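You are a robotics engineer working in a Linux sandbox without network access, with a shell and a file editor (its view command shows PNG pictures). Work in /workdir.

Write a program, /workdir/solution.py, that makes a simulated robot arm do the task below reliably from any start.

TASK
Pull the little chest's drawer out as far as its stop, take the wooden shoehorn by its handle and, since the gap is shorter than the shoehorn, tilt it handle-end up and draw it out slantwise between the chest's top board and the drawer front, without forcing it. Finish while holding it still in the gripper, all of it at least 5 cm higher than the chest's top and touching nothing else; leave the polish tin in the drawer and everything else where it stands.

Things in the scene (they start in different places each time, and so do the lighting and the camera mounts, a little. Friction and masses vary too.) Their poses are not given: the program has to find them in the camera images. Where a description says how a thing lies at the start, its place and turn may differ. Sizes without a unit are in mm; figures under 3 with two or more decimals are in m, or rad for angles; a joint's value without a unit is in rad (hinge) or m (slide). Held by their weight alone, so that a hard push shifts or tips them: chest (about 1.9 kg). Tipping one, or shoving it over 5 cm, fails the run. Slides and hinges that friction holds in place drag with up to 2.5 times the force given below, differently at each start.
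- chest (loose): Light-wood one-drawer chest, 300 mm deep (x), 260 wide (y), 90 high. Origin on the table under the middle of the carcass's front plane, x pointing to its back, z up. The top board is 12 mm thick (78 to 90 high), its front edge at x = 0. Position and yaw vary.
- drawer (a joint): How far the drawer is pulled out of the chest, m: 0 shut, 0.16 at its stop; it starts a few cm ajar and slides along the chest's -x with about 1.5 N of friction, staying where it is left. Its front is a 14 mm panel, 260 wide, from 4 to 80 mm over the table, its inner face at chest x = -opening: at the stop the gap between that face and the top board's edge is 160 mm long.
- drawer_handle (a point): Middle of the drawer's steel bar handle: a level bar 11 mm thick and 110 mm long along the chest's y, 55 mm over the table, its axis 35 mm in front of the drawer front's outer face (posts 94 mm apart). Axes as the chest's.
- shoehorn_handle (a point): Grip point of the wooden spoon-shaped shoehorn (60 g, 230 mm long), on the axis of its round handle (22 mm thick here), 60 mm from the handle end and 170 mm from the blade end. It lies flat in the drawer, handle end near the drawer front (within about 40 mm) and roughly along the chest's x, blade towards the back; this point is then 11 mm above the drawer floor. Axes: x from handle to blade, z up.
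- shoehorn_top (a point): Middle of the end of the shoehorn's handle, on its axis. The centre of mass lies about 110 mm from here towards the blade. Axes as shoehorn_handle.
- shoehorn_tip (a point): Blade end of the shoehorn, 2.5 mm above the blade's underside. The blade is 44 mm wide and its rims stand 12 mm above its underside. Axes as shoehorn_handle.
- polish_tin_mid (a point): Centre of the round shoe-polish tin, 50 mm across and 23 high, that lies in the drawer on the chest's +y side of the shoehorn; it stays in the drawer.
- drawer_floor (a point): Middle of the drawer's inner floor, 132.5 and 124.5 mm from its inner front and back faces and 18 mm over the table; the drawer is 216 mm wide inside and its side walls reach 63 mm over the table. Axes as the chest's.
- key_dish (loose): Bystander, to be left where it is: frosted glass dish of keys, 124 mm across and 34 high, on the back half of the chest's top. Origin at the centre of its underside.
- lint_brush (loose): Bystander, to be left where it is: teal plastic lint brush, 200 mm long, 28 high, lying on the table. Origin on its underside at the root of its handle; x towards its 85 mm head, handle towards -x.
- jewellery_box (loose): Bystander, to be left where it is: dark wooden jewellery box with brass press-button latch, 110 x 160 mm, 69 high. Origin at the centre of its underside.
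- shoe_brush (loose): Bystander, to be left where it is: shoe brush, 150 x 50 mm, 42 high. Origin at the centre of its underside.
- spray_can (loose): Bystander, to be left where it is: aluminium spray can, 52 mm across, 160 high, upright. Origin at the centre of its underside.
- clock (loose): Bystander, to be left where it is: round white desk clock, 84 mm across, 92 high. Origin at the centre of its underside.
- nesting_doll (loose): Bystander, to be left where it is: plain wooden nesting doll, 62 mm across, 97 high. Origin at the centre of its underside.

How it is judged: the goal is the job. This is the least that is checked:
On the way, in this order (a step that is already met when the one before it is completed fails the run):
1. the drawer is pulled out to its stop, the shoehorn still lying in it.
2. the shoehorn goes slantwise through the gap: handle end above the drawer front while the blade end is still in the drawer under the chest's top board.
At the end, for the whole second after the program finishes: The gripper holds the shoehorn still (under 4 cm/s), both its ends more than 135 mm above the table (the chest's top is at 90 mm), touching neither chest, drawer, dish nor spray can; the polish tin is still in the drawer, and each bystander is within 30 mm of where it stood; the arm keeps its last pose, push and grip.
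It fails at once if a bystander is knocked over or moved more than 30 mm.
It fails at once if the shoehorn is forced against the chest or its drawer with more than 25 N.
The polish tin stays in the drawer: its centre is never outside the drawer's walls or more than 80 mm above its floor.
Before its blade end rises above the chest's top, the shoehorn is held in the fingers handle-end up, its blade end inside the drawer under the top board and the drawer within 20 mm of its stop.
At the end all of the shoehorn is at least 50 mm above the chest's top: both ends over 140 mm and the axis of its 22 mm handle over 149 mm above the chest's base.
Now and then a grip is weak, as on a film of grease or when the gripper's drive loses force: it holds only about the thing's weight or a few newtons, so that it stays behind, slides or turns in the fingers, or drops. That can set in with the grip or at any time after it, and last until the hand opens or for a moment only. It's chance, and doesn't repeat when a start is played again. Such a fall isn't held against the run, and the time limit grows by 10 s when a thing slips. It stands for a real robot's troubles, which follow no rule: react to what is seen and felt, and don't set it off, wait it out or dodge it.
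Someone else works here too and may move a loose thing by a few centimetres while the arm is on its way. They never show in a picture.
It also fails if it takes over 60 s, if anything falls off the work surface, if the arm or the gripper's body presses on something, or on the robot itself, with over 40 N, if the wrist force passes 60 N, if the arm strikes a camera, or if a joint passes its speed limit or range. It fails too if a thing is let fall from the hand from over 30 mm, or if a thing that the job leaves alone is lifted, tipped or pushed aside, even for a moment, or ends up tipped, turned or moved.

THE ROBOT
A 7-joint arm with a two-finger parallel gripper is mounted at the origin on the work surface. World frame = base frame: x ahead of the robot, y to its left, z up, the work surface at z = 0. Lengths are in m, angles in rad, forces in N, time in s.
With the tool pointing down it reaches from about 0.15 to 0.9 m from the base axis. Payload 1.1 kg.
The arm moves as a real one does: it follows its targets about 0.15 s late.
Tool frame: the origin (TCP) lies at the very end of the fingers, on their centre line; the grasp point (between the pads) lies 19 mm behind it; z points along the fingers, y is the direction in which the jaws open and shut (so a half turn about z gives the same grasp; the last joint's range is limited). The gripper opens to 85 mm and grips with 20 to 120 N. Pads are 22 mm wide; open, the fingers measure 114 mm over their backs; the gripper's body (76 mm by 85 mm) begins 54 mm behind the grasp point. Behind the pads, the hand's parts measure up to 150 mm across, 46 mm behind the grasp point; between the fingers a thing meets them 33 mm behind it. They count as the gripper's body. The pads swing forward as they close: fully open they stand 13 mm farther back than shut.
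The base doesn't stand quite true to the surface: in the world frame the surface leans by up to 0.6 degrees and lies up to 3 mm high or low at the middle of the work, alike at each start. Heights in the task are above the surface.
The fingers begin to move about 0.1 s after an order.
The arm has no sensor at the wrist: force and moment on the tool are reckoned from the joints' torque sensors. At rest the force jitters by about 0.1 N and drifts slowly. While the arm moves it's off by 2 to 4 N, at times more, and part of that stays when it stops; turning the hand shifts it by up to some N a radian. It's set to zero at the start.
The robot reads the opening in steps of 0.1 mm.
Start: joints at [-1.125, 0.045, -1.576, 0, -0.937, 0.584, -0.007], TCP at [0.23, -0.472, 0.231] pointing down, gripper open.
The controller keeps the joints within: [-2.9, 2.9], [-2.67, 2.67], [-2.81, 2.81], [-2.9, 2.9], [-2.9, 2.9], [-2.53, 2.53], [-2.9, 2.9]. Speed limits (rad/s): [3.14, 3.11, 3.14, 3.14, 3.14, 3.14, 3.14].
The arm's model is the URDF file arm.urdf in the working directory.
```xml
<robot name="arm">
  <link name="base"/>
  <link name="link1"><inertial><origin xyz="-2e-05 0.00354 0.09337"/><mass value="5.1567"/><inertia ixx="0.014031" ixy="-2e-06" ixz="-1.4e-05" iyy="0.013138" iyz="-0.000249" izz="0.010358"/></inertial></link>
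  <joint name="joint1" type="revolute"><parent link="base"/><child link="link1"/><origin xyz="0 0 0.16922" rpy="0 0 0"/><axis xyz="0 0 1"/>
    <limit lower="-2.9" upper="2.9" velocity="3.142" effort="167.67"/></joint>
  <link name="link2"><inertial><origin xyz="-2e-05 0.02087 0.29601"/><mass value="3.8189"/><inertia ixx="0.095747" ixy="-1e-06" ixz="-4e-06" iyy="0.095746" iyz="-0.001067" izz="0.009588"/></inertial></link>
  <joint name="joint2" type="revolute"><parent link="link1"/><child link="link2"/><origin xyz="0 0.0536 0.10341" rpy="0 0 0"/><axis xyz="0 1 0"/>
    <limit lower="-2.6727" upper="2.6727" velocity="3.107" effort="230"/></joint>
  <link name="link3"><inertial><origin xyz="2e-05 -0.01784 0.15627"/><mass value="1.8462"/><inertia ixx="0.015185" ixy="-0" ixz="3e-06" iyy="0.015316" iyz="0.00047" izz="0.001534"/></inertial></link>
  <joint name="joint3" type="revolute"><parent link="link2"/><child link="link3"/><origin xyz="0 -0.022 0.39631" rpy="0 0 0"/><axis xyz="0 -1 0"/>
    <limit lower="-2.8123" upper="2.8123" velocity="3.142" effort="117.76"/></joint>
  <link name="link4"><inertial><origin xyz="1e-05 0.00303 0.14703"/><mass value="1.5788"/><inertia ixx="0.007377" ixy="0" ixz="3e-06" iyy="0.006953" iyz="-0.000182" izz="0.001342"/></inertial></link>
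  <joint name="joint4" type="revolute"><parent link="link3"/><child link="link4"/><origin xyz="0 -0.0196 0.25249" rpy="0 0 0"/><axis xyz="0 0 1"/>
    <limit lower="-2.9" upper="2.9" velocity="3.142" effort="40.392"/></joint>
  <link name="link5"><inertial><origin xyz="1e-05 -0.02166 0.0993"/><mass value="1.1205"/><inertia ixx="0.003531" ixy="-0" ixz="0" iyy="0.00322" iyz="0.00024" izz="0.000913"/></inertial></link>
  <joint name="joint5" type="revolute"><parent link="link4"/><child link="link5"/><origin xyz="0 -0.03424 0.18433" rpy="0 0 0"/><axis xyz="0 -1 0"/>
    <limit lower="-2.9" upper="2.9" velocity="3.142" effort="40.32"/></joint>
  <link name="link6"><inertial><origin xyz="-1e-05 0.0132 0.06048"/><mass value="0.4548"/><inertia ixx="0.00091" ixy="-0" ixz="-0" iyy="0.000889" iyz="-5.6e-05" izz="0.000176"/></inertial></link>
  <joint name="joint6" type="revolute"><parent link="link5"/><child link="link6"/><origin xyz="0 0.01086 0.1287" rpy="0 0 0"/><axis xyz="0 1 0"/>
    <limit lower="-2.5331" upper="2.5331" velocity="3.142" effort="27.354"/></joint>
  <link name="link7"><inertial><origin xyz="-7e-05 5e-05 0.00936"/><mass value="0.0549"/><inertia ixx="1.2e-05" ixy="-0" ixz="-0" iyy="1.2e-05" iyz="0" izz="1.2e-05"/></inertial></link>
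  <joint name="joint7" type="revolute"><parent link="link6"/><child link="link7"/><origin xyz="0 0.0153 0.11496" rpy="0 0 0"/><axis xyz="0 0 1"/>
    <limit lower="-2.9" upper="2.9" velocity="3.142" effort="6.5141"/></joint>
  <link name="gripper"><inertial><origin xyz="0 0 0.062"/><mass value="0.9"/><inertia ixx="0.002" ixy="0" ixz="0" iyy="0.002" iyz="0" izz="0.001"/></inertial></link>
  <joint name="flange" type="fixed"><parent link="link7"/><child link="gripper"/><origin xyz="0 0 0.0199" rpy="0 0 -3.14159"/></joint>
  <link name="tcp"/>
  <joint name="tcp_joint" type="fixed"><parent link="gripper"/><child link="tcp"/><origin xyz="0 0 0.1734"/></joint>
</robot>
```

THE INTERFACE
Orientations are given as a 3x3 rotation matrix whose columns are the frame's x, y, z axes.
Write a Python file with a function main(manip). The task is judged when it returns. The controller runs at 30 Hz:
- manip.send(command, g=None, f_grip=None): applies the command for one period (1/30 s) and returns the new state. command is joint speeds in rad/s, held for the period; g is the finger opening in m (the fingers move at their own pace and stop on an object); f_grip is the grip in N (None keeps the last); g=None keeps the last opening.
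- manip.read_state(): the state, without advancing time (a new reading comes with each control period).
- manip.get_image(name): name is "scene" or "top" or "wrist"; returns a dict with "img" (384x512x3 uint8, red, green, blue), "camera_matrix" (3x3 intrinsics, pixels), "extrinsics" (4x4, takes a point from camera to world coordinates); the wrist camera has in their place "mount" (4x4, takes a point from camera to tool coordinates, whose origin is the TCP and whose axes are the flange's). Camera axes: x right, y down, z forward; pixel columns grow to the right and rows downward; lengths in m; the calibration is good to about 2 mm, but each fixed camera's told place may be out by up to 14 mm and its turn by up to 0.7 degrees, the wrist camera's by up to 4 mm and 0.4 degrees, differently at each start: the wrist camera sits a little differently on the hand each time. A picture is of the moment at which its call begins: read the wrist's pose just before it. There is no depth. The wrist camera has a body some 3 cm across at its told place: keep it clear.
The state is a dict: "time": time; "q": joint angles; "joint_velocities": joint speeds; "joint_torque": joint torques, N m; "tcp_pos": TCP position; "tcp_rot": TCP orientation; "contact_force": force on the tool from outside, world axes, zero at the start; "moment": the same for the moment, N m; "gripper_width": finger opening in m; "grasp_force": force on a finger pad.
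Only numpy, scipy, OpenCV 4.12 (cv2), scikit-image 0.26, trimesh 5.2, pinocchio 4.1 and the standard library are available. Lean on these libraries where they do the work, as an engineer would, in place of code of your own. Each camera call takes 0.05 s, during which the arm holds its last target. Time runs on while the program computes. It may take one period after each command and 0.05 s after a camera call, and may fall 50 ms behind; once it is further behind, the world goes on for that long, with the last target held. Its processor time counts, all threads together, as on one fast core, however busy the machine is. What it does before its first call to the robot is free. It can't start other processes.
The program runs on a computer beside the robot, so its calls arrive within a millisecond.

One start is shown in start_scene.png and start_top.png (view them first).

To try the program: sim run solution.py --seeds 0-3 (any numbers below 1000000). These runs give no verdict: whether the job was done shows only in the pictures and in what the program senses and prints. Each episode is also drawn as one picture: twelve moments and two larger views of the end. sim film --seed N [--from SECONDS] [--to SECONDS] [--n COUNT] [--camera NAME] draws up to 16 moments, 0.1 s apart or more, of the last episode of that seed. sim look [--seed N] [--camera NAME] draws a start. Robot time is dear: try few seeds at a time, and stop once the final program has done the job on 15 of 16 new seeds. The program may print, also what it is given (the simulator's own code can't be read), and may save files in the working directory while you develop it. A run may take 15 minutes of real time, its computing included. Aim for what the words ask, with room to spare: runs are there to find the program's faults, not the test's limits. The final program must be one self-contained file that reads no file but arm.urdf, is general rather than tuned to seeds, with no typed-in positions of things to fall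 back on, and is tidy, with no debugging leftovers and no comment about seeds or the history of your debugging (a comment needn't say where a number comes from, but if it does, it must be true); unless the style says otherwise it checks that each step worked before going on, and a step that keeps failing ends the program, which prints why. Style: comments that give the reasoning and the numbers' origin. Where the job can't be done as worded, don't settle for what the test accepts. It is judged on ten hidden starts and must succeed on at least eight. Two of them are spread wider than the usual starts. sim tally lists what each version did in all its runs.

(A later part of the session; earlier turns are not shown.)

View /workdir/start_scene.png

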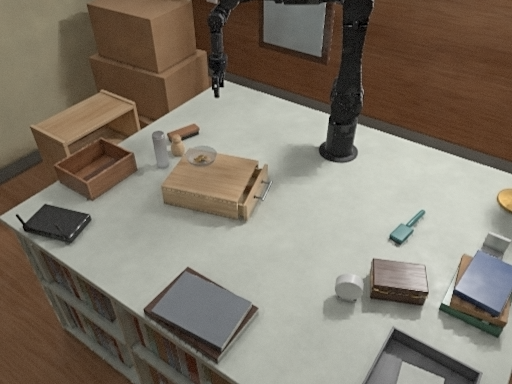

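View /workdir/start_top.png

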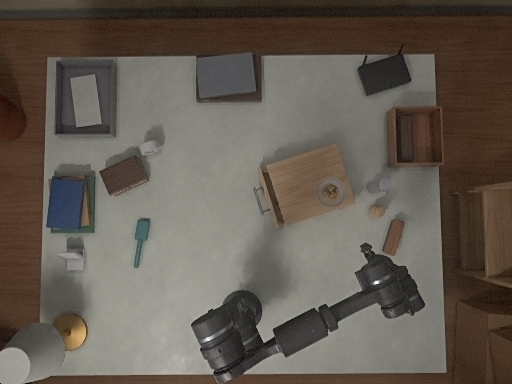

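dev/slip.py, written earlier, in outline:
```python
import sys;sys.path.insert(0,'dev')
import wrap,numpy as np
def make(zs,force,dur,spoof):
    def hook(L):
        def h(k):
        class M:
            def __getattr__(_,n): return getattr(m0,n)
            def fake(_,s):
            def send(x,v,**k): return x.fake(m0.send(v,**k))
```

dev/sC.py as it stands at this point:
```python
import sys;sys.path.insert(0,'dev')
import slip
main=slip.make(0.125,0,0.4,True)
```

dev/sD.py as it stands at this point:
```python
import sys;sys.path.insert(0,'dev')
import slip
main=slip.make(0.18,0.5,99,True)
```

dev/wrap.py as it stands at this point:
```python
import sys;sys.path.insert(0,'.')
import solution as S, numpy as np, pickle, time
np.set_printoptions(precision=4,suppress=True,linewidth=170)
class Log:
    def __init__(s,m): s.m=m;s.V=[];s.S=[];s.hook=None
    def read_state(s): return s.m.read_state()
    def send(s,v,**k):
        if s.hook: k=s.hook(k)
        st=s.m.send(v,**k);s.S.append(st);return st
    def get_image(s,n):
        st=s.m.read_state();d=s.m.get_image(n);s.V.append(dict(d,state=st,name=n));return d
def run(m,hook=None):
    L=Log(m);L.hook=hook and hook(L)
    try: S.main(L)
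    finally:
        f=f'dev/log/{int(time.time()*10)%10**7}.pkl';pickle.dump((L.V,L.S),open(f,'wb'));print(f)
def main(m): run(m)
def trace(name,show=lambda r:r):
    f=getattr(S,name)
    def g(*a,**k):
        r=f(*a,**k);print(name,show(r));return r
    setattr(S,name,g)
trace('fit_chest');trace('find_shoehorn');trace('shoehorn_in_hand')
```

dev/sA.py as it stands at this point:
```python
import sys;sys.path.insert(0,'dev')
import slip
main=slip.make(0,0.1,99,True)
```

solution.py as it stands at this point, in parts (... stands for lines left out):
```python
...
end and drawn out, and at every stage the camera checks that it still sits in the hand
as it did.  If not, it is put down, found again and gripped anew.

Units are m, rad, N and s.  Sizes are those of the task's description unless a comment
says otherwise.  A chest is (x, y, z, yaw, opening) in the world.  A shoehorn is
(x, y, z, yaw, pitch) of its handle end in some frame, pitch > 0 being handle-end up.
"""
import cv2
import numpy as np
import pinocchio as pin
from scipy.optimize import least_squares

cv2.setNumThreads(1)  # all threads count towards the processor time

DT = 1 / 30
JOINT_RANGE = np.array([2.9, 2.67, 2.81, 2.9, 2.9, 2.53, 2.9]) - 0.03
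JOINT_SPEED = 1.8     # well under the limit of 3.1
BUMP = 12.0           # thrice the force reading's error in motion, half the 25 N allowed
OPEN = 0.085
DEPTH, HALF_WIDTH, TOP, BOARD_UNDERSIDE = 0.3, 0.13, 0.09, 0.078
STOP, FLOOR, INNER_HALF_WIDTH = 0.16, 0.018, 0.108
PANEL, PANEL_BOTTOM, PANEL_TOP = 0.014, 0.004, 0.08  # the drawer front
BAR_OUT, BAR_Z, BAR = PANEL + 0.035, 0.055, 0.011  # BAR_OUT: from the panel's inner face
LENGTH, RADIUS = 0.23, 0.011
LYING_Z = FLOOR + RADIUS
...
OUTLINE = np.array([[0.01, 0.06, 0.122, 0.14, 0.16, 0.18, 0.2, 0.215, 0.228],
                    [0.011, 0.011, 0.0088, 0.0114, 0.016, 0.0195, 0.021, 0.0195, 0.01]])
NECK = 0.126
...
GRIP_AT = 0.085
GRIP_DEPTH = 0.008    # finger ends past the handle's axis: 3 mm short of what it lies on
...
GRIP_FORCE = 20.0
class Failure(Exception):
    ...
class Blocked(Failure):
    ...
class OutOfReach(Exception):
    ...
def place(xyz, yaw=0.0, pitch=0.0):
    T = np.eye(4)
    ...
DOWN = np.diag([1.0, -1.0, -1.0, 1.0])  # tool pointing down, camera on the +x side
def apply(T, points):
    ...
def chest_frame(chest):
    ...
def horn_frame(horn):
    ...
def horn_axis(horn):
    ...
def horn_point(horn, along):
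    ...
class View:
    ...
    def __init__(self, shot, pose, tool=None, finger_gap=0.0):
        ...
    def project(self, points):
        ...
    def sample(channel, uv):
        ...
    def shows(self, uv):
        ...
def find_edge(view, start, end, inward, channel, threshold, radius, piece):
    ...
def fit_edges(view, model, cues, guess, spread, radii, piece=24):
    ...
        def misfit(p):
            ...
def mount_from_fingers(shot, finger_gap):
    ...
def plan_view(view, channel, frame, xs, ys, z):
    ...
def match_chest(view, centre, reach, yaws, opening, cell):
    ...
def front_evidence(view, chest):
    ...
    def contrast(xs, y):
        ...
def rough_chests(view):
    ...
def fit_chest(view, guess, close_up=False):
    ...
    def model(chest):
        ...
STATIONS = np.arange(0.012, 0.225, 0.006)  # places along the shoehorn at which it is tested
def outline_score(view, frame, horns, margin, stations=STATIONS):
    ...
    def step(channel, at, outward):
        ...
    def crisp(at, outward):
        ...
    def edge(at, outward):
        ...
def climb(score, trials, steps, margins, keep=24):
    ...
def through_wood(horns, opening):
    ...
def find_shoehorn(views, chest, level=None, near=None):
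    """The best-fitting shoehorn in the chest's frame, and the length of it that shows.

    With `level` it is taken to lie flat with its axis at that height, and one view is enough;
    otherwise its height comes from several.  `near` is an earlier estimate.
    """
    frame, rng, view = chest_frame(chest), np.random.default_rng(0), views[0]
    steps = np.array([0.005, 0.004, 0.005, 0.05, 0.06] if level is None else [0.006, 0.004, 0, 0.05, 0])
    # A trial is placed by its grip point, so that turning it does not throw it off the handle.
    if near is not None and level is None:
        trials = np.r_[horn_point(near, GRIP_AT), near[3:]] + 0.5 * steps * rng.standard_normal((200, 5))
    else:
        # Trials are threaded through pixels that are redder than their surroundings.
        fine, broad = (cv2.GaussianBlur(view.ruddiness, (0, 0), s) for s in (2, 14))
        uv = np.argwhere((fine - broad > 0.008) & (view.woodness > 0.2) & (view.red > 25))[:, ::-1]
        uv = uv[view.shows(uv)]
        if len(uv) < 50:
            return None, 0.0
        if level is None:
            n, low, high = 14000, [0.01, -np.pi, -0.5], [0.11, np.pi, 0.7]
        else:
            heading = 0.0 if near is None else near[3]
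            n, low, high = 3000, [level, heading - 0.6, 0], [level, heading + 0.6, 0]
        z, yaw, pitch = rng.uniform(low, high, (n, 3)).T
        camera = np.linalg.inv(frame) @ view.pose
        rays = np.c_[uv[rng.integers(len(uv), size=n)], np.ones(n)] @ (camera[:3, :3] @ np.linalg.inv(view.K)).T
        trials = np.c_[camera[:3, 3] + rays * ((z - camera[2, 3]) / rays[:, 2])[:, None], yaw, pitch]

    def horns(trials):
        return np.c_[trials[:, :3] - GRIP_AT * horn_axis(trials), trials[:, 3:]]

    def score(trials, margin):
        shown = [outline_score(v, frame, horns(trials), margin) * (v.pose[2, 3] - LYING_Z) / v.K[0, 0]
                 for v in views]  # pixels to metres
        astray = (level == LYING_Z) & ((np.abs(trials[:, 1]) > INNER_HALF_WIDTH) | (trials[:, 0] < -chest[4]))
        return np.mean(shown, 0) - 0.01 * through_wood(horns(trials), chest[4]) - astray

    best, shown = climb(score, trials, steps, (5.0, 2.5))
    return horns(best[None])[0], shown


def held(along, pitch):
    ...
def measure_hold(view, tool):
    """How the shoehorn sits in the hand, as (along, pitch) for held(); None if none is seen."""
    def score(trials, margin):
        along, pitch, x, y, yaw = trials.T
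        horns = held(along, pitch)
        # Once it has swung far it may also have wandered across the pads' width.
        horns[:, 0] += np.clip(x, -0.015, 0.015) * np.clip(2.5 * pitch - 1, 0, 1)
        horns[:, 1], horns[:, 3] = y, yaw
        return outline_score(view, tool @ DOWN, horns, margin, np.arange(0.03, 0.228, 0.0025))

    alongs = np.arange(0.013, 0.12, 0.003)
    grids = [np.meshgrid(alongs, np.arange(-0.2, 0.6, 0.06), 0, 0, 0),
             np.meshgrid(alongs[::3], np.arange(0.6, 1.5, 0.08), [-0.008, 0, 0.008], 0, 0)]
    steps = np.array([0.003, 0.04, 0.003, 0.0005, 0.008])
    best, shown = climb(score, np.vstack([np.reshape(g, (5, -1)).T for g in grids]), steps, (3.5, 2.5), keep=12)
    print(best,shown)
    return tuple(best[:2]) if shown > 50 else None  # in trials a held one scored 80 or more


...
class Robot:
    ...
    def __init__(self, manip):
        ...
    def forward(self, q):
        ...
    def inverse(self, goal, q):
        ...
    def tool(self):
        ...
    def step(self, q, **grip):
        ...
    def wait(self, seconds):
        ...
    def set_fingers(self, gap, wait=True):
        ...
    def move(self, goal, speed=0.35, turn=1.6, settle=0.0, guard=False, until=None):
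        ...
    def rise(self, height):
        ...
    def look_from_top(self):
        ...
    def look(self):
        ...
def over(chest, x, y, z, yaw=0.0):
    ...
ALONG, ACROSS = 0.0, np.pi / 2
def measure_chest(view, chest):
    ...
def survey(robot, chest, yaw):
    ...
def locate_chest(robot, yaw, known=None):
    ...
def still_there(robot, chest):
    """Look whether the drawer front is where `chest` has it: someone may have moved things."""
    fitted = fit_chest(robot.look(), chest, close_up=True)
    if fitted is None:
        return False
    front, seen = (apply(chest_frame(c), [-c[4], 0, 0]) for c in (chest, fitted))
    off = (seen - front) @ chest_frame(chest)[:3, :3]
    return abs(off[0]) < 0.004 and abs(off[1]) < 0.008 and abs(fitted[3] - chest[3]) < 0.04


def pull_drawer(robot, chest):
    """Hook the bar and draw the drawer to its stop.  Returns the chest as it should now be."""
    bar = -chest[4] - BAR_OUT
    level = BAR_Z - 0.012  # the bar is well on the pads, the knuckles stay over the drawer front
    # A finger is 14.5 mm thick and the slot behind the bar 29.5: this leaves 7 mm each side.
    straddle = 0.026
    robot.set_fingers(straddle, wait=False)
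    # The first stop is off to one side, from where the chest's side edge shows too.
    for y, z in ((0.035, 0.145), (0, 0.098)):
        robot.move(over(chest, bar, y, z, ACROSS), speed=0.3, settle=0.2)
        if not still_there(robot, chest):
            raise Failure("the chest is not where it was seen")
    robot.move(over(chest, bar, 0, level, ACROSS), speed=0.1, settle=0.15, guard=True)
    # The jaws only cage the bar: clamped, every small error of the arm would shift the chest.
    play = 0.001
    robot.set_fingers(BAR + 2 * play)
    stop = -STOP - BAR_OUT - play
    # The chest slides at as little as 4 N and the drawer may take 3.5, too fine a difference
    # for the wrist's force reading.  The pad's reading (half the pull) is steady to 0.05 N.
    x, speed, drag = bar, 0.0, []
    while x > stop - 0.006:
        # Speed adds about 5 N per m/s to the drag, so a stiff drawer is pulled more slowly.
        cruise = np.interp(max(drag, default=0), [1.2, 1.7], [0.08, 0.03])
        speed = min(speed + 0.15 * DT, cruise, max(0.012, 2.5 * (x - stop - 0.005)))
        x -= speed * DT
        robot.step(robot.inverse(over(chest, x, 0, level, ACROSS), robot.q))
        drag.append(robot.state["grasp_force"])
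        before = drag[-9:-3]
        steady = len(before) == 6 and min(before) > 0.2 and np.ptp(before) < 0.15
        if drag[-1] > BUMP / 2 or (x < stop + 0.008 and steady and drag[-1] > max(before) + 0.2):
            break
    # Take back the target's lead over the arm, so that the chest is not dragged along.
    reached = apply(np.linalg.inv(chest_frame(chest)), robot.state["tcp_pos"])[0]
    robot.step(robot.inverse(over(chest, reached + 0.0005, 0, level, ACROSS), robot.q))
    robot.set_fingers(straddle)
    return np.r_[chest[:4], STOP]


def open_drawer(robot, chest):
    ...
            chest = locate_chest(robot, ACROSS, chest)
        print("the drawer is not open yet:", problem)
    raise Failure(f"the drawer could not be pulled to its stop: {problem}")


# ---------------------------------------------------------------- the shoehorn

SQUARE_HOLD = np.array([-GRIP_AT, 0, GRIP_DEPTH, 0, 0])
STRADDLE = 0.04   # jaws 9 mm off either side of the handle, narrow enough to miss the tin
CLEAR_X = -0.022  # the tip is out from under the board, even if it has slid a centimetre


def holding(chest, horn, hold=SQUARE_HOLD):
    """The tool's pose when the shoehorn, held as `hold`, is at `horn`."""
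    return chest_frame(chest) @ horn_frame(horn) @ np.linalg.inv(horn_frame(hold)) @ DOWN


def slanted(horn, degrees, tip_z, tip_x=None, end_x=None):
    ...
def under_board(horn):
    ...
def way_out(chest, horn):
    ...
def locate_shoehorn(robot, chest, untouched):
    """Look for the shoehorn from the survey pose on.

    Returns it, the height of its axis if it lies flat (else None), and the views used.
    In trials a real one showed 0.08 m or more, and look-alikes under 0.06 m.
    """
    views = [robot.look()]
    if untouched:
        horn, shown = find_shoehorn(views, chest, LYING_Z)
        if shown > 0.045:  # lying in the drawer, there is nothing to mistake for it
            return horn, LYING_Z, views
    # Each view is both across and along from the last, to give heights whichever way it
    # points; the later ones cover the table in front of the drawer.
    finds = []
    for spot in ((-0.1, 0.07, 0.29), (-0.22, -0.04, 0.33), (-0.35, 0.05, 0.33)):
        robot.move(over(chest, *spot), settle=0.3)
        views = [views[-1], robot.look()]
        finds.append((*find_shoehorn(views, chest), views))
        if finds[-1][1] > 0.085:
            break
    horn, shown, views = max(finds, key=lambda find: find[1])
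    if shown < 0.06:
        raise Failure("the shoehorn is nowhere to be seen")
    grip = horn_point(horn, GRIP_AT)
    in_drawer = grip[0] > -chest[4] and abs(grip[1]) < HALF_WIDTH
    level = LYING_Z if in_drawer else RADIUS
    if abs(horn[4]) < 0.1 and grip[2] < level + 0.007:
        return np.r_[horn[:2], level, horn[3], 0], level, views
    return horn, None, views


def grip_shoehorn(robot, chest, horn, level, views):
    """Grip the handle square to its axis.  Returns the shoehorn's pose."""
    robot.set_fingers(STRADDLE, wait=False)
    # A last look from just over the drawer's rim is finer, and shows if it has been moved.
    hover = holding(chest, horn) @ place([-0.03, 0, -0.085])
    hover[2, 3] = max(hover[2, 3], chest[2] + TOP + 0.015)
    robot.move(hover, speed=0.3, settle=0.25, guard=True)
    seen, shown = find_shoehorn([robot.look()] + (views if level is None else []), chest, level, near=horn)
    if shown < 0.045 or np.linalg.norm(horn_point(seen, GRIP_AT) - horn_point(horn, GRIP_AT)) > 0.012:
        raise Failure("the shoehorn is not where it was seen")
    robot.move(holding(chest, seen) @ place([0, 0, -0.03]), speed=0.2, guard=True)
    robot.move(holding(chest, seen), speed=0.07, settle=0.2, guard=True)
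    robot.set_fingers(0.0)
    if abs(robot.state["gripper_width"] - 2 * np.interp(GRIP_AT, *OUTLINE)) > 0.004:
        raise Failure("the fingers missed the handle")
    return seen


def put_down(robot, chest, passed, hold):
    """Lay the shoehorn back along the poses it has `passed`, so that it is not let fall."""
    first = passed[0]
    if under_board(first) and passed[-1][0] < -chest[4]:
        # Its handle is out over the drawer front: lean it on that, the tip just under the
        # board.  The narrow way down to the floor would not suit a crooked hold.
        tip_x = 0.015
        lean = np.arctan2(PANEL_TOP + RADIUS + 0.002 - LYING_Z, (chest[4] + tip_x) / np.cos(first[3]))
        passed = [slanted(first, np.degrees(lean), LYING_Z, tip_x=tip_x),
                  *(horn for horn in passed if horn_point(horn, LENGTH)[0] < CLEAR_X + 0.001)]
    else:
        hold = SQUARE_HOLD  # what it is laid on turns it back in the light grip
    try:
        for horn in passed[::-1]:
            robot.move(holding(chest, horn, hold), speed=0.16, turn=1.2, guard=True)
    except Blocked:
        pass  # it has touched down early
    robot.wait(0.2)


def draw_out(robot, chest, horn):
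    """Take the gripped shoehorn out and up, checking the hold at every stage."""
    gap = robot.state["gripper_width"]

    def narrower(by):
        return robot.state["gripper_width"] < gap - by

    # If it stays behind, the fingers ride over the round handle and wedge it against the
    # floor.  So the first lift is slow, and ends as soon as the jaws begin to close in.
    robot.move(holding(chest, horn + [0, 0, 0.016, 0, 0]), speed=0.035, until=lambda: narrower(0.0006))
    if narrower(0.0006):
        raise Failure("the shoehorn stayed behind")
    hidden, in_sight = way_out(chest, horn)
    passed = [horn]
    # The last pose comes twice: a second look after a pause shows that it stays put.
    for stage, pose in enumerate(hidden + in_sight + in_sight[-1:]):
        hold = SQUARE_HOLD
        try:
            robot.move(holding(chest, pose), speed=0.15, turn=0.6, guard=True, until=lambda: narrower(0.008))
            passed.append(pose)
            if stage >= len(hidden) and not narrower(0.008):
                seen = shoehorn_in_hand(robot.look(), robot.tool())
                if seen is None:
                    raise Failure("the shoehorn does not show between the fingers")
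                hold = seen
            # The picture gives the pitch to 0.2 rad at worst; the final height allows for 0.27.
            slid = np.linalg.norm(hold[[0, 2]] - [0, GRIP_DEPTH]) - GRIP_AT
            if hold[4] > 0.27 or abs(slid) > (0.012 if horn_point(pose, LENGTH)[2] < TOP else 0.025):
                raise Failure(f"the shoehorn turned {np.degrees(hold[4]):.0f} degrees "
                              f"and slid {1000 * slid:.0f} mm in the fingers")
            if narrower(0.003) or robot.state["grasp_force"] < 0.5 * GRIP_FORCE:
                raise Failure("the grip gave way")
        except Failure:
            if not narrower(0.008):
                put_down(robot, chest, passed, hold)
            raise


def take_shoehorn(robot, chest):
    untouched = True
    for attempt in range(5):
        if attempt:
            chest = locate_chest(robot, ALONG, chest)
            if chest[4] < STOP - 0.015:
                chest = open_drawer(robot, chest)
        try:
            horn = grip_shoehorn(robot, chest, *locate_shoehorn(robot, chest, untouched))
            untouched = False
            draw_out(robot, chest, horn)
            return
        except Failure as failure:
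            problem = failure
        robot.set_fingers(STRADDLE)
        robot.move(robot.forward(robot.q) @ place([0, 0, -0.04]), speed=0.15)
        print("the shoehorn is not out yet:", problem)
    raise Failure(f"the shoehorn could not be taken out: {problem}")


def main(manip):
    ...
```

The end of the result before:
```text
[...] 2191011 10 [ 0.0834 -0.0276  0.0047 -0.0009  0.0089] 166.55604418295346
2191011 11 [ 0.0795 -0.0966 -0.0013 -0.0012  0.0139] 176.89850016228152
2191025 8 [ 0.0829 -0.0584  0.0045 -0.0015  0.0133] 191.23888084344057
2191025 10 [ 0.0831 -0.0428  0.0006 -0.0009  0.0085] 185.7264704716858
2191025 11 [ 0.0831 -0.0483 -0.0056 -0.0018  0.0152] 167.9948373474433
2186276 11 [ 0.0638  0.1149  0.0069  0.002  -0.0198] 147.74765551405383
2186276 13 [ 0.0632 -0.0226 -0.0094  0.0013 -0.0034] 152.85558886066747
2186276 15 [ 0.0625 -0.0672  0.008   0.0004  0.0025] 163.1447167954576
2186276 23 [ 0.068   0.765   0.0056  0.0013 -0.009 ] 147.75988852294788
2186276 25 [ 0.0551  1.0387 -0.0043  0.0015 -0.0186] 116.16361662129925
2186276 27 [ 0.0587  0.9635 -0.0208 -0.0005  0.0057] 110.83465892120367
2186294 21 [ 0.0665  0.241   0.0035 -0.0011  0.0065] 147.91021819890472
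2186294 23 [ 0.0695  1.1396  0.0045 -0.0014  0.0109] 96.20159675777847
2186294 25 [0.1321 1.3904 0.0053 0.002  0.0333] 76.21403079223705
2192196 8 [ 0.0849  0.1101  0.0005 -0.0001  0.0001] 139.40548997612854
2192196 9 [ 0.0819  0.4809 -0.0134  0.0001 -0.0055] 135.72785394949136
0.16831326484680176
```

```bash
cd /workdir; python3 - <<'E'
s=open('solution.py').read()
def rep(a,b):
    global s
    assert s.count(a)==1,a
    s=s.replace(a,b)
def between(a,b,new):
    global s
    i=s.index(a);j=s.index(b,i) if b else len(s);s=s[:i]+new+s[j:]
rep("    print(best,shown)\n","")
rep("in trials a held one scored 80 or more","in trials a held one scored 74 or more")
rep("abs(off[0]) < 0.004","abs(off[0]) < 0.005")
rep("SQUARE_HOLD = np.array([-GRIP_AT, 0, GRIP_DEPTH, 0, 0])","SQUARE_HOLD = (GRIP_AT, 0.0)")
rep("np.linalg.inv(horn_frame(hold))","np.linalg.inv(horn_frame(held(*hold)))")
rep('''    if abs(horn[4]) < 0.1 and grip[2] < level + 0.007:''','''    if abs(horn[4]) < 0.13 and grip[2] < level + 0.014:''')
rep('''    robot.move(holding(chest, seen) @ place([0, 0, -0.03])''','''    if level is None:
        # Its height is only good to some millimetres, and there is air under it: reach deeper.
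        seen[2] -= np.clip(horn_point(seen, GRIP_AT)[2] - LYING_Z, 0, 0.004)
    robot.move(holding(chest, seen) @ place([0, 0, -0.03])''')
between("def put_down","def draw_out",'''def way_back(chest, passed, hold):
    """Poses that lay a shifted shoehorn down again, and the hold to assume on the way."""
    first, last = passed[0], passed[-1]
    along, turned = hold
    steep = turned > 1.05  # only possible once the handle end has slid in under the palm
    if not under_board(first) or last[0] > -chest[4]:
        # Back the way it came: what it is laid on turns it square again in the light grip.
        return [] if steep else passed[::-1], SQUARE_HOLD
    if steep:
        # It hangs by its end with the tip at the floor, and lowering it would ram it.  Take
        # the tip near the board and swing the hand about it, down towards the drawer front.
        turned = min(turned, 1.45)
        return [slanted(first, degrees, LYING_Z, tip_x=CLEAR_X - 0.01)
                for degrees in np.linspace(np.degrees(turned), 34, 4)], (0.04, turned)
    # Its handle is out over the drawer front: lean it on that, the tip just under the board.
    # The narrow way down to the floor would not suit a crooked hold.
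    poses = []
    tip = horn_point(last, LENGTH)
    if tip[2] > TOP:
        poses.append(slanted(first, 30, TOP + 0.03, tip_x=CLEAR_X))
    if tip[2] > 0.06:
        poses.append(slanted(first, 34, 0.05, tip_x=CLEAR_X))
    tip_x = 0.015
    lean = np.arctan2(PANEL_TOP + RADIUS + 0.002 - LYING_Z, (chest[4] + tip_x) / np.cos(first[3]))
    return poses + [slanted(first, np.degrees(lean), LYING_Z, tip_x=tip_x)], hold


''')
between('''    hidden, in_sight = way_out(chest, horn)''',"def take_shoehorn",'''
    def dropped():
        return narrower(0.008)

    hidden, in_sight = way_out(chest, horn)
    passed, hold = [horn], SQUARE_HOLD
    try:
        # The last pose comes twice: a second look after a pause shows that it stays put.
        for stage, pose in enumerate(hidden + in_sight + in_sight[-1:]):
            robot.move(holding(chest, pose), speed=0.15, turn=0.6, guard=True, until=dropped)
            passed.append(pose)
            if stage >= len(hidden) and not dropped():
                seen = measure_hold(robot.look(), robot.tool())
                if seen is None:
                    raise Failure("the shoehorn does not show between the fingers")
                hold = seen
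            if narrower(0.003) or robot.state["grasp_force"] < 0.5 * GRIP_FORCE:
                raise Failure("the grip gave way")
            # The picture gives the turn to 0.2 rad at worst; the final height allows for 0.27.
            slid, turned = GRIP_AT - hold[0], hold[1]
            if turned > 0.27 or abs(slid) > (0.012 if horn_point(pose, LENGTH)[2] < TOP else 0.025):
                raise Failure("the shoehorn shifted in the fingers")
    except Failure:
        poses, hold = way_back(chest, passed, hold)
        with suppress(Blocked):  # it has touched down early
            for pose in poses:
                if not dropped():
                    robot.move(holding(chest, pose, hold), speed=0.16, turn=1.2, guard=True, until=dropped)
        robot.wait(0.2)
        raise


''')
rep('''import cv2
import numpy''','''from contextlib import suppress

import cv2
import numpy''')
open('solution.py','w').write(s)
E
sed -i "s/shoehorn_in_hand/measure_hold/" dev/wrap.py
mk(){ printf "import sys;sys.path.insert(0,'dev')\nimport slip\nmain=slip.make($2)\n" > dev/$1.py; }
mk sE "0.165,0.9,99,False"
(sim run dev/sC.py --seeds 15; sim run dev/sD.py --seeds 16; sim run dev/sE.py --seeds 17; sim run dev/sA.py --seeds 18)
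```

```text
seed 15: ran (37.61 s, 1.52 s of it while the program computed)
  peaks (forces smoothed over 0.04 s; joint_speed as a share of its limit): {'wrist_N': 5.34, 'joint_speed': 0.41}
  printed:
    fit_chest [ 0.6324  0.0233 -0.0018 -1.73    0.0316]
    fit_chest [ 0.6325  0.0162 -0.0018 -1.7253  0.0368]
    fit_chest [ 0.632   0.0209 -0.0018 -1.7268  0.0319]
    fit_chest [ 0.6348  0.0244 -0.0026 -1.7332  0.1611]
    find_shoehorn (array([-0.1474, -0.0219,  0.029 ,  0.0122,  0.    ]), np.float64(0.08660231465317847))
    find_shoehorn (array([-0.1457, -0.0212,  0.029 , -0.0017,  0.    ]), np.float64(0.09118099154898753))
    measure_hold (np.float64(0.08344232812760011), np.float64(-0.015473971788112106))
    WEAK at 23.1667
    measure_hold (np.float64(0.07945658271728509), np.float64(0.04817259734837113))
    the shoehorn is not out yet: the grip gave way
    fit_chest [ 0.6347  0.0245 -0.0027 -1.7317  0.1609]
    find_shoehorn (array([-0.2012, -0.0213,  0.1018,  0.0039,  0.3077]), np.float64(0.13645105431266763))
    find_shoehorn (array([-0.1998, -0.0207,  0.1035, -0.0031,  0.3336]), np.float64(0.12680270828997073))
    measure_hold (np.float64(0.08321985003983014), np.float64(-0.002093059999677852))
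    measure_hold (np.float64(0.08315096649601898), np.float64(0.008944475345717292))
    measure_hold (np.float64(0.08315748741815988), np.float64(0.00999313065966588))
    measure_hold (np.float64(0.08058391582991899), np.float64(-0.07114420056879397))
    measure_hold (np.float64(0.080607332649603), np.float64(-0.06893797801946792))
    done after 36.1 s: the shoehorn is held clear of the chest
    dev/log/2195072.pkl
seed 15 drawn, picture: /workdir/pics/film_19_15.png
1 run
seed 16: ran (39.49 s, 1.74 s of it while the program computed)
  peaks (forces smoothed over 0.04 s; joint_speed as a share of its limit): {'wrist_N': 6.62, 'joint_speed': 0.49}
  printed:
    fit_chest [ 0.5329 -0.1238  0.0006 -1.5479  0.0325]
    fit_chest [ 0.5329 -0.1301  0.0006 -1.5445  0.0378]
    fit_chest [ 0.5329 -0.1252  0.0006 -1.5449  0.0325]
    fit_chest [ 0.5315 -0.123  -0.0004 -1.546   0.1608]
    find_shoehorn (array([-0.1473, -0.0061,  0.029 , -0.0584,  0.    ]), np.float64(0.09750842221099502))
    find_shoehorn (array([-0.1464, -0.0086,  0.029 , -0.0457,  0.    ]), np.float64(0.1094759634861484))
    measure_hold (np.float64(0.08322142959041111), np.float64(-0.025476644375254844))
    measure_hold (np.float64(0.08221824548450399), np.float64(-0.054065439644246094))
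    measure_hold (np.float64(0.08319792494680953), np.float64(-0.02590707324889914))
    WEAK at 22.2667
    measure_hold (np.float64(0.10835745088190978), np.float64(1.4751929309781742))
    the shoehorn is not out yet: the shoehorn shifted in the fingers
    fit_chest [ 0.5316 -0.123  -0.0004 -1.5468  0.1608]
    find_shoehorn (array([-0.2181,  0.0015,  0.1157, -0.079 ,  0.3763]), np.float64(0.15295707373203724))
    find_shoehorn (array([-0.2177,  0.002 ,  0.1142, -0.0818,  0.3634]), np.float64(0.14189472990050445))
    measure_hold (np.float64(0.08277228172349779), np.float64(-0.07704486542740019))
    measure_hold (np.float64(0.08280997142034266), np.float64(-0.07709850864768801))
    measure_hold (np.float64(0.08360582987978658), np.float64(-0.04713261467629664))
    measure_hold (np.float64(0.08365882485611174), np.float64(-0.0440847333864544))
    measure_hold (np.float64(0.08365420578451581), np.float64(-0.046989362414821066))
    done after 38.0 s: the shoehorn is held clear of the chest
    dev/log/2195473.pkl
seed 16 drawn, picture: /workdir/pics/film_20_16.png
1 run
seed 17: ran (40.47 s, 1.82 s of it while the program computed)
  peaks (forces smoothed over 0.04 s; joint_speed as a share of its limit): {'wrist_N': 6.71, 'joint_speed': 0.49}
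  printed:
    fit_chest [ 0.5004 -0.1009 -0.0006 -1.5374  0.0236]
    fit_chest [ 0.5001 -0.1027 -0.0006 -1.5358  0.0245]
    fit_chest [ 0.5005 -0.1033 -0.0006 -1.5363  0.0247]
    fit_chest [ 0.499  -0.0997 -0.0011 -1.5425  0.1597]
    find_shoehorn (array([-0.152 , -0.0392,  0.029 ,  0.0346,  0.    ]), np.float64(0.1095113355626284))
    find_shoehorn (array([-0.1509, -0.0377,  0.029 ,  0.0271,  0.    ]), np.float64(0.11005122381870927))
    measure_hold (np.float64(0.0861269082820347), np.float64(0.06518761345354622))
    measure_hold (np.float64(0.08300714021736447), np.float64(0.0008260512261826119))
    WEAK at 22.0667
    measure_hold (np.float64(0.08378243255474031), np.float64(0.05645855542418525))
    measure_hold (np.float64(0.09560953395876388), np.float64(1.366877785898307))
    the shoehorn is not out yet: the grip gave way
    fit_chest [ 0.4989 -0.1    -0.0012 -1.542   0.1601]
    find_shoehorn (array([-0.1874, -0.0484,  0.0934,  0.0899,  0.2175]), np.float64(0.1360858626044572))
    find_shoehorn (array([-0.1859, -0.0452,  0.098 ,  0.0564,  0.2914]), np.float64(0.1278543274629561))
    measure_hold (np.float64(0.0859698806369268), np.float64(0.0032115181999204717))
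    measure_hold (np.float64(0.0858134031084873), np.float64(-0.007168203141622184))
    measure_hold (np.float64(0.08342966599051631), np.float64(-0.021054503344049985))
    measure_hold (np.float64(0.08181876157418987), np.float64(-0.09052253541779086))
    measure_hold (np.float64(0.08121071125045906), np.float64(-0.11314087967184729))
    done after 39.0 s: the shoehorn is held clear of the chest
    dev/log/2195881.pkl
seed 17 drawn, picture: /workdir/pics/film_21_17.png
1 run
seed 18: ran (38.87 s, 1.22 s of it while the program computed)
  peaks (forces smoothed over 0.04 s; joint_speed as a share of its limit): {'wrist_N': 5.63, 'joint_speed': 0.4}
  printed:
    fit_chest [ 0.5294  0.1386 -0.0028 -1.6235  0.0209]
    fit_chest [ 0.5291  0.1334 -0.0027 -1.6236  0.0249]
    fit_chest [ 0.5292  0.1363 -0.0028 -1.6235  0.0215]
    fit_chest [ 0.5298  0.14   -0.0025 -1.6304  0.1604]
    find_shoehorn (array([-0.1592, -0.0474,  0.029 , -0.0149,  0.    ]), np.float64(0.08273704059004738))
    find_shoehorn (array([-0.1583, -0.0473,  0.029 , -0.0154,  0.    ]), np.float64(0.09507764607450801))
    WEAK at 20.3833
    the shoehorn is not out yet: the grip gave way
    fit_chest [ 0.5299  0.14   -0.0025 -1.6326  0.1602]
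    find_shoehorn (array([-0.1512, -0.0444,  0.0306, -0.0097, -0.0452]), np.float64(0.08673722630409747))
    find_shoehorn (array([-0.1516, -0.0433,  0.029 , -0.0346,  0.    ]), np.float64(0.08923946759854563))
    measure_hold (np.float64(0.0829803634860139), np.float64(-0.04950880637952097))
    measure_hold (np.float64(0.08489661169575281), np.float64(0.02741212087932034))
    measure_hold (np.float64(0.08573501589898712), np.float64(0.09710849762777236))
    measure_hold (np.float64(0.0853613371158087), np.float64(0.09562312491024541))
    measure_hold (np.float64(0.08532679903380905), np.float64(0.0977898227966586))
    done after 37.4 s: the shoehorn is held clear of the chest
    dev/log/2196272.pkl
seed 18 drawn, picture: /workdir/pics/film_22_18.png
1 run
```

```bash
cd /workdir; sim film --seed 17 --from 22 --to 39 --n 16 --camera scene; python3 - <<'E'
import pickle,numpy as np
for f in ['2195072','2195473','2195881','2196272']:
    V,S=pickle.load(open(f'dev/log/{f}.pkl','rb'))
    d=[s['grasp_force'] for s in S if 0.012<s['gripper_width']<.0145 and s['time']<17];print(f,len(d),np.round(d[12::8],2),np.round(d[-12:],2))
V,S=pickle.load(open('dev/log/2196272.pkl','rb'))
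for s in S[::2]:
    if 20<s['time']<22.5: print(round(s['time'],2),(s['tcp_pos']*1000).round(1),s['contact_force'].round(1),round(s['gripper_width']*1000,1),round(s['grasp_force'],2))
E
```

View /workdir/pics/part_2_17.png

```text
picture: /workdir/pics/part_2_17.png
2195072 162 [1.79 1.75 1.76 1.75 1.74 1.75 1.75 1.76 1.77 1.76 1.76 1.78 1.76 1.76
 1.73 1.7  1.71 1.71 1.71] [1.71 1.71 1.71 1.71 1.71 1.71 1.71 2.48 1.93 1.96 1.63 1.56]
2195473 110 [0.   1.31 1.28 1.28 1.3  1.28 1.27 1.16 1.12 1.12 1.13 1.12 2.8 ] [1.12 1.12 1.12 1.12 1.12 1.12 1.12 3.3  3.11 2.82 2.8  2.84]
2195881 132 [0.   1.36 1.34 1.38 1.36 1.35 1.35 1.35 1.34 1.34 1.28 1.24 1.24 1.24
 1.24] [1.24 1.24 1.24 1.24 1.24 1.24 1.24 3.33 3.33 2.8  2.61 2.65]
2196272 175 [1.87 1.86 1.86 1.86 1.86 1.88 1.86 1.86 1.87 1.87 1.89 1.87 1.87 1.86
 1.87 1.87 1.82 1.81 1.8  1.81 1.84] [1.81 1.81 1.81 1.81 1.81 1.81 1.85 2.23 2.17 1.84 1.73 1.66]
20.05 [486.3 216.4  19.3] [ 2.1 -0.3  0.9] 40.0 0.0
20.12 [486.3 216.5  19.3] [ 2.3 -0.1  0.9] 40.0 0.0
20.18 [486.4 216.5  19.3] [ 2.6 -0.1  0.9] 40.0 0.0
20.25 [486.4 216.4  19.3] [ 2.7 -0.4  0.5] 36.5 0.0
20.32 [486.5 216.4  19.3] [ 2.6 -0.4  0.5] 26.8 0.0
20.38 [486.5 216.4  19.3] [ 2.6 -0.3  4.9] 20.7 19.66
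20.45 [486.5 216.4  19.3] [2.6 0.1 5. ] 20.7 19.5
20.52 [486.5 216.4  19.3] [2.7 0.4 2.2] 21.6 19.5
20.58 [486.5 216.4  19.3] [2.5 0.4 2.1] 21.6 19.5
20.65 [486.5 216.4  19.3] [2.5 0.5 2.2] 21.6 19.5
20.72 [486.5 216.4  19.3] [2.5 0.4 2.1] 21.6 19.5
20.78 [486.5 216.4  19.3] [2.6 0.4 2. ] 21.8 19.5
20.85 [486.5 216.4  19.3] [2.7 0.5 1.8] 21.8 19.5
20.92 [486.5 216.4  19.3] [2.8 0.4 1.6] 21.9 19.5
20.98 [486.5 216.4  19.3] [2.6 0.4 1.3] 21.9 19.5
21.05 [486.5 216.4  19.3] [2.9 0.6 0.4] 21.9 19.5
21.12 [485.7 216.   20.1] [ 2.4  0.5 -0.3] 22.1 19.5
21.18 [484.4 215.4  21.9] [ 0.1 -1.2 -1. ] 22.1 19.5
21.25 [483.9 215.2  24.4] [1.1 0.4 0.1] 22.1 19.5
21.32 [484.4 215.4  27.5] [1.8 1.4 0.2] 22.1 19.5
21.38 [485.3 215.8  30.4] [ 1.2 -1.2 -0. ] 22.1 19.5
21.45 [485.9 216.1  32.5] [ 0.5  0.3 -0.1] 22.1 19.5
21.52 [486.2 216.2  33.9] [-0.2  0.7  0.2] 22.1 19.5
21.58 [486.2 216.2  34.5] [ 0.6  0.6 -0.9] 22.1 19.5
21.65 [486.4 216.   34.9] [ 1.1  0.7 -0.1] 22.1 19.5
21.72 [487.3 215.5  36.3] [0.3 0.1 1.6] 22.1 19.5
21.78 [487.8 215.3  38.7] [2.6 0.8 0. ] 22.1 19.5
21.85 [487.6 214.   41.3] [-0.   0.9 -0.9] 22.1 19.5
21.92 [487.2 211.6  44.1] [ 1.6  1.7 -1.2] 22.1 19.5
21.98 [487.1 209.   46.9] [ 0.6  0.3 -0.5] 22.1 19.5
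22.05 [487.4 207.1  49. ] [1.7 0.7 0.6] 22.1 19.5
22.12 [487.7 206.1  49.9] [ 1.1  0.  -0.5] 22.1 19.5
22.18 [487.5 206.1  50. ] [ 2.6  1.  -1.6] 22.1 19.5
22.25 [486.9 207.1  50.6] [ 1.9  1.3 -0.7] 22.1 19.5
22.32 [486.1 208.3  52.9] [ 0.3  0.4 -0.8] 22.1 19.5
22.38 [485.8 209.3  57.1] [1.1 2.5 0.1] 22.1 19.5
22.45 [485.9 210.2  62.1] [ 1.8  0.9 -0.1] 21.6 19.5
```

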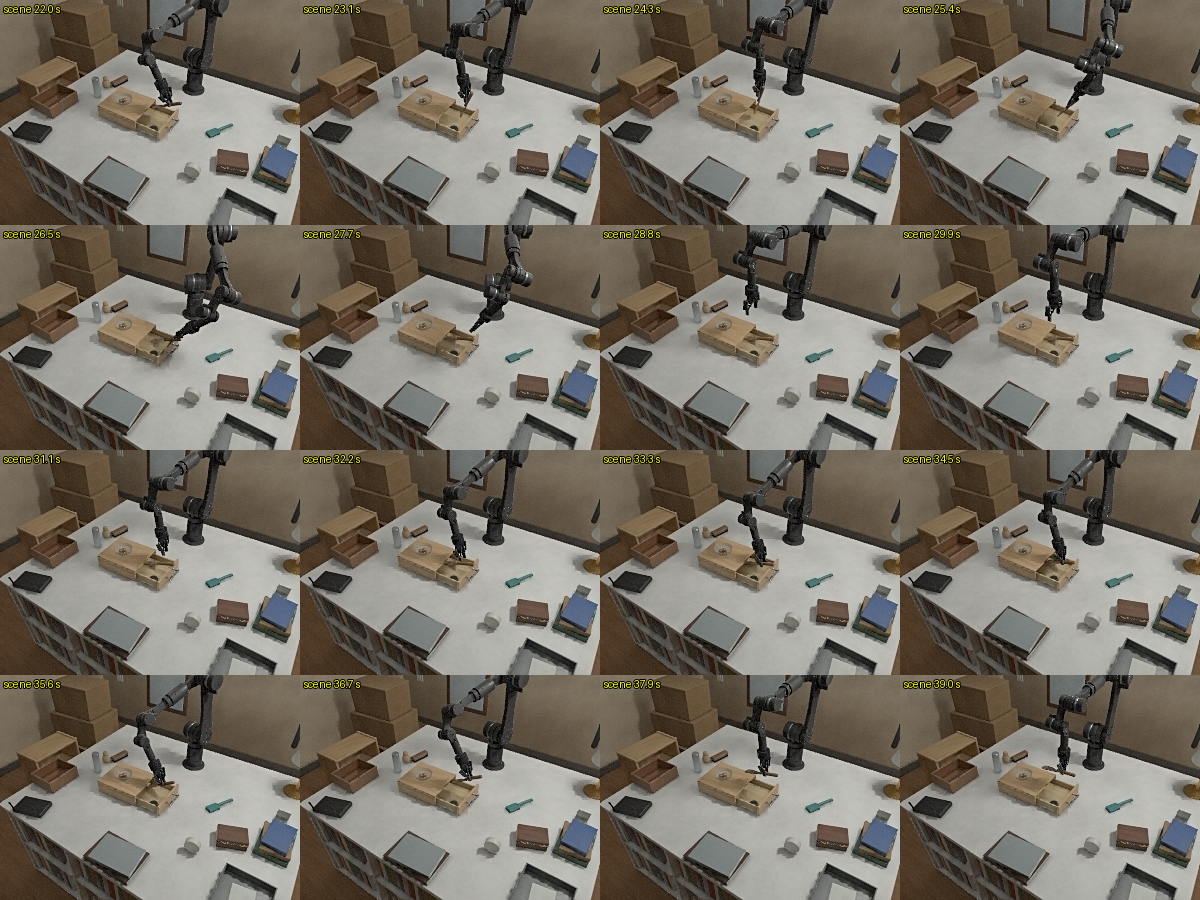

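```bash
cd /workdir; python3 - <<'E'
s=open('solution.py').read()
def rep(a,b):
    global s
    assert s.count(a)==1,a
    s=s.replace(a,b)
rep("    level = BAR_Z - 0.012  # the bar is well on the pads, the knuckles stay over the drawer front\n","    # Between these heights the bar is on the pads and the knuckles are over the drawer front.\n    level, lowest = BAR_Z - 0.009, BAR_Z - 0.017\n")
rep("the drawer may take 3.5,","the drawer may take 3.75,")
rep('''        # Speed adds about 5 N per m/s to the drag, so a stiff drawer is pulled more slowly.
        cruise = np.interp(max(drag, default=0), [1.2, 1.7], [0.08, 0.03])
        speed = min(speed + 0.15 * DT, cruise, max(0.012, 2.5 * (x - stop - 0.005)))
        x -= speed * DT
''','''        # Speed adds about 5 N per m/s to the drag, so a stiff drawer is pulled more slowly.
        stiffness = np.interp(max(drag, default=0), [1.3, 1.7], [0, 1])
        speed = min(speed + 0.15 * DT, 0.08 - 0.05 * stiffness, max(0.012, 2.5 * (x - stop - 0.005)))
        x -= speed * DT
        # For a stiff one the pad also slides down the bar: its friction, a few newtons at
        # most, then presses the chest onto the table instead of perhaps lifting it.
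        if x > stop + 0.012:
            level = max(lowest, level - 0.07 * stiffness * speed * DT)
''')
open('solution.py','w').write(s)
E
cat > dev/moved.py <<'E'
import sys;sys.path.insert(0,'dev')
from wrap import *
n=[0,0];lc=S.locate_chest;ls=S.locate_shoehorn
def a(*x):
    c=lc(*x);n[0]+=1
    if n[0]==1: c=c.copy();c[:3]=S.apply(S.chest_frame(c),[.002,.03,0])
    return c
def b(*x):
    h,l,v=ls(*x);n[1]+=1
    if n[1]==1: h=h+[0,.025,0,0,0]
    return h,l,v
S.locate_chest=a;S.locate_shoehorn=b
E
sim run dev/moved.py --seeds 18 | tee dev/a.txt; python3 - <<'E'
import pickle,numpy as np,re
V,S=pickle.load(open(re.search(r'dev/log/\d+.pkl',open('dev/a.txt').read())[0],'rb'))
I=[i for i,s in enumerate(S) if 0.012<s['gripper_width']<.0145]
for s in S[I[0]-6:I[-1]-20:8]+S[I[-1]-20:I[-1]+30:2]: print(round(s['time'],2),(s['tcp_pos']*1000).round(1),s['contact_force'].round(1),round(s['gripper_width']*1000,1),round(s['grasp_force'],2))
E
```

```text
seed 18: ran (35.03 s, 0.82 s of it while the program computed)
  peaks (forces smoothed over 0.04 s; joint_speed as a share of its limit): {'wrist_N': 5.71, 'joint_speed': 0.4}
  printed:
    fit_chest [ 0.5294  0.1386 -0.0028 -1.6235  0.0209]
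    fit_chest None
    fit_chest [ 0.5296  0.1387 -0.0021 -1.624   0.021 ]
    the drawer is not open yet: the chest is not where it was seen
    fit_chest [ 0.5291  0.1338 -0.0021 -1.6251  0.0247]
    fit_chest [ 0.5293  0.1366 -0.0021 -1.623   0.0213]
    fit_chest [ 0.5302  0.1393 -0.0025 -1.6328  0.1604]
    find_shoehorn (array([-0.1591, -0.0488,  0.029 ,  0.0053,  0.    ]), np.float64(0.08323044259456011))
    find_shoehorn (array([-0.1587, -0.0482,  0.029 , -0.0056,  0.    ]), np.float64(0.08281170413679348))
    the shoehorn is not out yet: the shoehorn is not where it was seen
    fit_chest [ 0.5302  0.1394 -0.0025 -1.6324  0.1604]
    find_shoehorn (array([-0.159 , -0.0477,  0.029 , -0.013 ,  0.    ]), np.float64(0.08275205982728964))
    find_shoehorn (array([-0.1581, -0.0469,  0.029 , -0.0191,  0.    ]), np.float64(0.09579742787815766))
    measure_hold (np.float64(0.08318590047030863), np.float64(-0.0264122916214554))
    measure_hold (np.float64(0.08356468489273484), np.float64(-0.027297289898841226))
    measure_hold (np.float64(0.08534863602404145), np.float64(0.09261507620475869))
    measure_hold (np.float64(0.08518551299694946), np.float64(0.1053583142759162))
    measure_hold (np.float64(0.08534634699700185), np.float64(0.09648787855176223))
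    done after 33.5 s: the shoehorn is held clear of the chest
    dev/log/2197174.pkl
seed 18 drawn, picture: /workdir/pics/film_23_18.png
1 run
10.72 [534.  208.9  44.9] [ 0.6 -1.5 -0.5] 26.0 0.0
10.98 [534.2 208.9  44.9] [ 0.4 -2.1  0. ] 12.9 0.0
11.25 [533.9 209.1  44.5] [ 1.  -5.6  3.6] 12.9 1.42
11.52 [533.  214.5  42.6] [-0.9 -9.1  2. ] 12.9 1.86
11.78 [533.4 222.9  42.7] [-1.2 -7.7 -1. ] 12.9 1.86
12.05 [534.6 231.7  42.7] [-1.9 -7.6 -2.8] 12.9 1.86
12.32 [535.4 240.1  42.6] [-2.6 -6.5 -0.7] 12.9 1.86
12.58 [536.2 248.3  42.4] [-2.6 -6.7  0.6] 12.9 1.85
12.85 [536.9 256.4  42.1] [-0.5 -8.3  3.7] 12.9 1.86
13.12 [537.5 264.4  41.3] [-0.6 -7.9  4. ] 12.9 1.85
13.38 [537.8 272.4  40.7] [ 0.3 -8.6  4. ] 12.9 1.85
13.65 [537.9 280.2  40. ] [ 0.6 -8.2  3.5] 12.9 1.85
13.92 [538.1 288.2  39.4] [ 2.8 -7.8  4.2] 12.9 1.85
14.18 [538.3 296.1  38.8] [ 1.1 -9.1  4.8] 12.9 1.85
14.45 [538.7 304.1  38.1] [ 0.1 -8.1  3.3] 12.9 1.85
14.72 [539.1 312.   37.6] [-1.2 -8.1  2.4] 12.9 1.85
14.98 [539.6 320.1  37.1] [-2.  -6.4  5.5] 12.9 1.85
15.25 [540.1 328.1  36.6] [-0.5 -7.9  4. ] 12.9 1.85
15.52 [540.5 335.4  36.6] [-1.1 -7.7  4.6] 12.9 1.81
15.78 [540.7 339.5  36.6] [-1.1 -6.2  3.7] 12.9 1.79
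16.02 [540.8 342.3  36.5] [-0.2 -6.6  3.7] 12.9 1.8
16.08 [540.9 343.2  36.5] [ 0.1 -7.   4. ] 12.9 1.8
16.15 [540.9 344.   36.5] [ 0.5 -7.2  3.8] 12.9 1.8
16.22 [541.  344.8  36.6] [ 0.4 -6.1  3.6] 12.9 1.8
16.28 [541.  345.6  36.5] [-0.4 -7.2  3.3] 12.9 1.8
16.35 [541.1 346.4  36.5] [-1.5 -7.6  1.6] 12.9 1.8
16.42 [541.1 347.2  36.5] [-3.3 -8.1  1.2] 12.9 1.8
16.48 [541.1 348.   36.5] [-1.6 -7.9  1.6] 12.9 1.8
16.55 [541.2 348.8  36.5] [-0.5 -8.5  1.3] 13.1 2.46
16.62 [541.2 349.3  36.5] [  0.1 -10.2   2.3] 13.1 2.45
16.68 [541.3 349.4  36.5] [-0.4 -9.8  2.5] 13.1 2.27
16.75 [541.7 350.2  36.6] [-0.2 -5.1  0.6] 21.3 0.0
16.82 [541.6 350.3  36.6] [ 0.6 -5.1  0.5] 25.9 0.0
16.88 [541.7 350.3  36.6] [ 0.7 -5.3  0.5] 26.0 0.0
16.95 [541.6 350.3  36.6] [ 0.6 -5.3  0.3] 26.0 0.0
17.02 [541.6 350.3  36.6] [ 0.5 -5.1  0.7] 26.0 0.0
17.08 [541.6 350.3  36.6] [ 0.5 -5.   1. ] 26.0 0.0
17.15 [541.2 350.   37.3] [ 1.  -2.9  0.2] 26.0 0.0
17.22 [539.4 348.8  42.1] [-0.4 -4.3 -0. ] 26.0 0.0
17.28 [538.9 348.6  52.7] [-1.5 -4.  -2.1] 26.0 0.0
17.35 [539.8 349.1  67.9] [ 1.3 -3.9 -1.7] 26.0 0.0
17.42 [540.9 349.8  85.2] [ 0.4 -4.   1.5] 26.0 0.0
17.48 [541.8 350.4 101.6] [ 0.9 -3.7 -0. ] 26.0 0.0
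17.55 [542.3 350.7 114.9] [ 0.4 -3.4  1.3] 26.0 0.0
17.62 [542.3 350.8 123.7] [ 0.3 -3.4  1.8] 26.0 0.0
```

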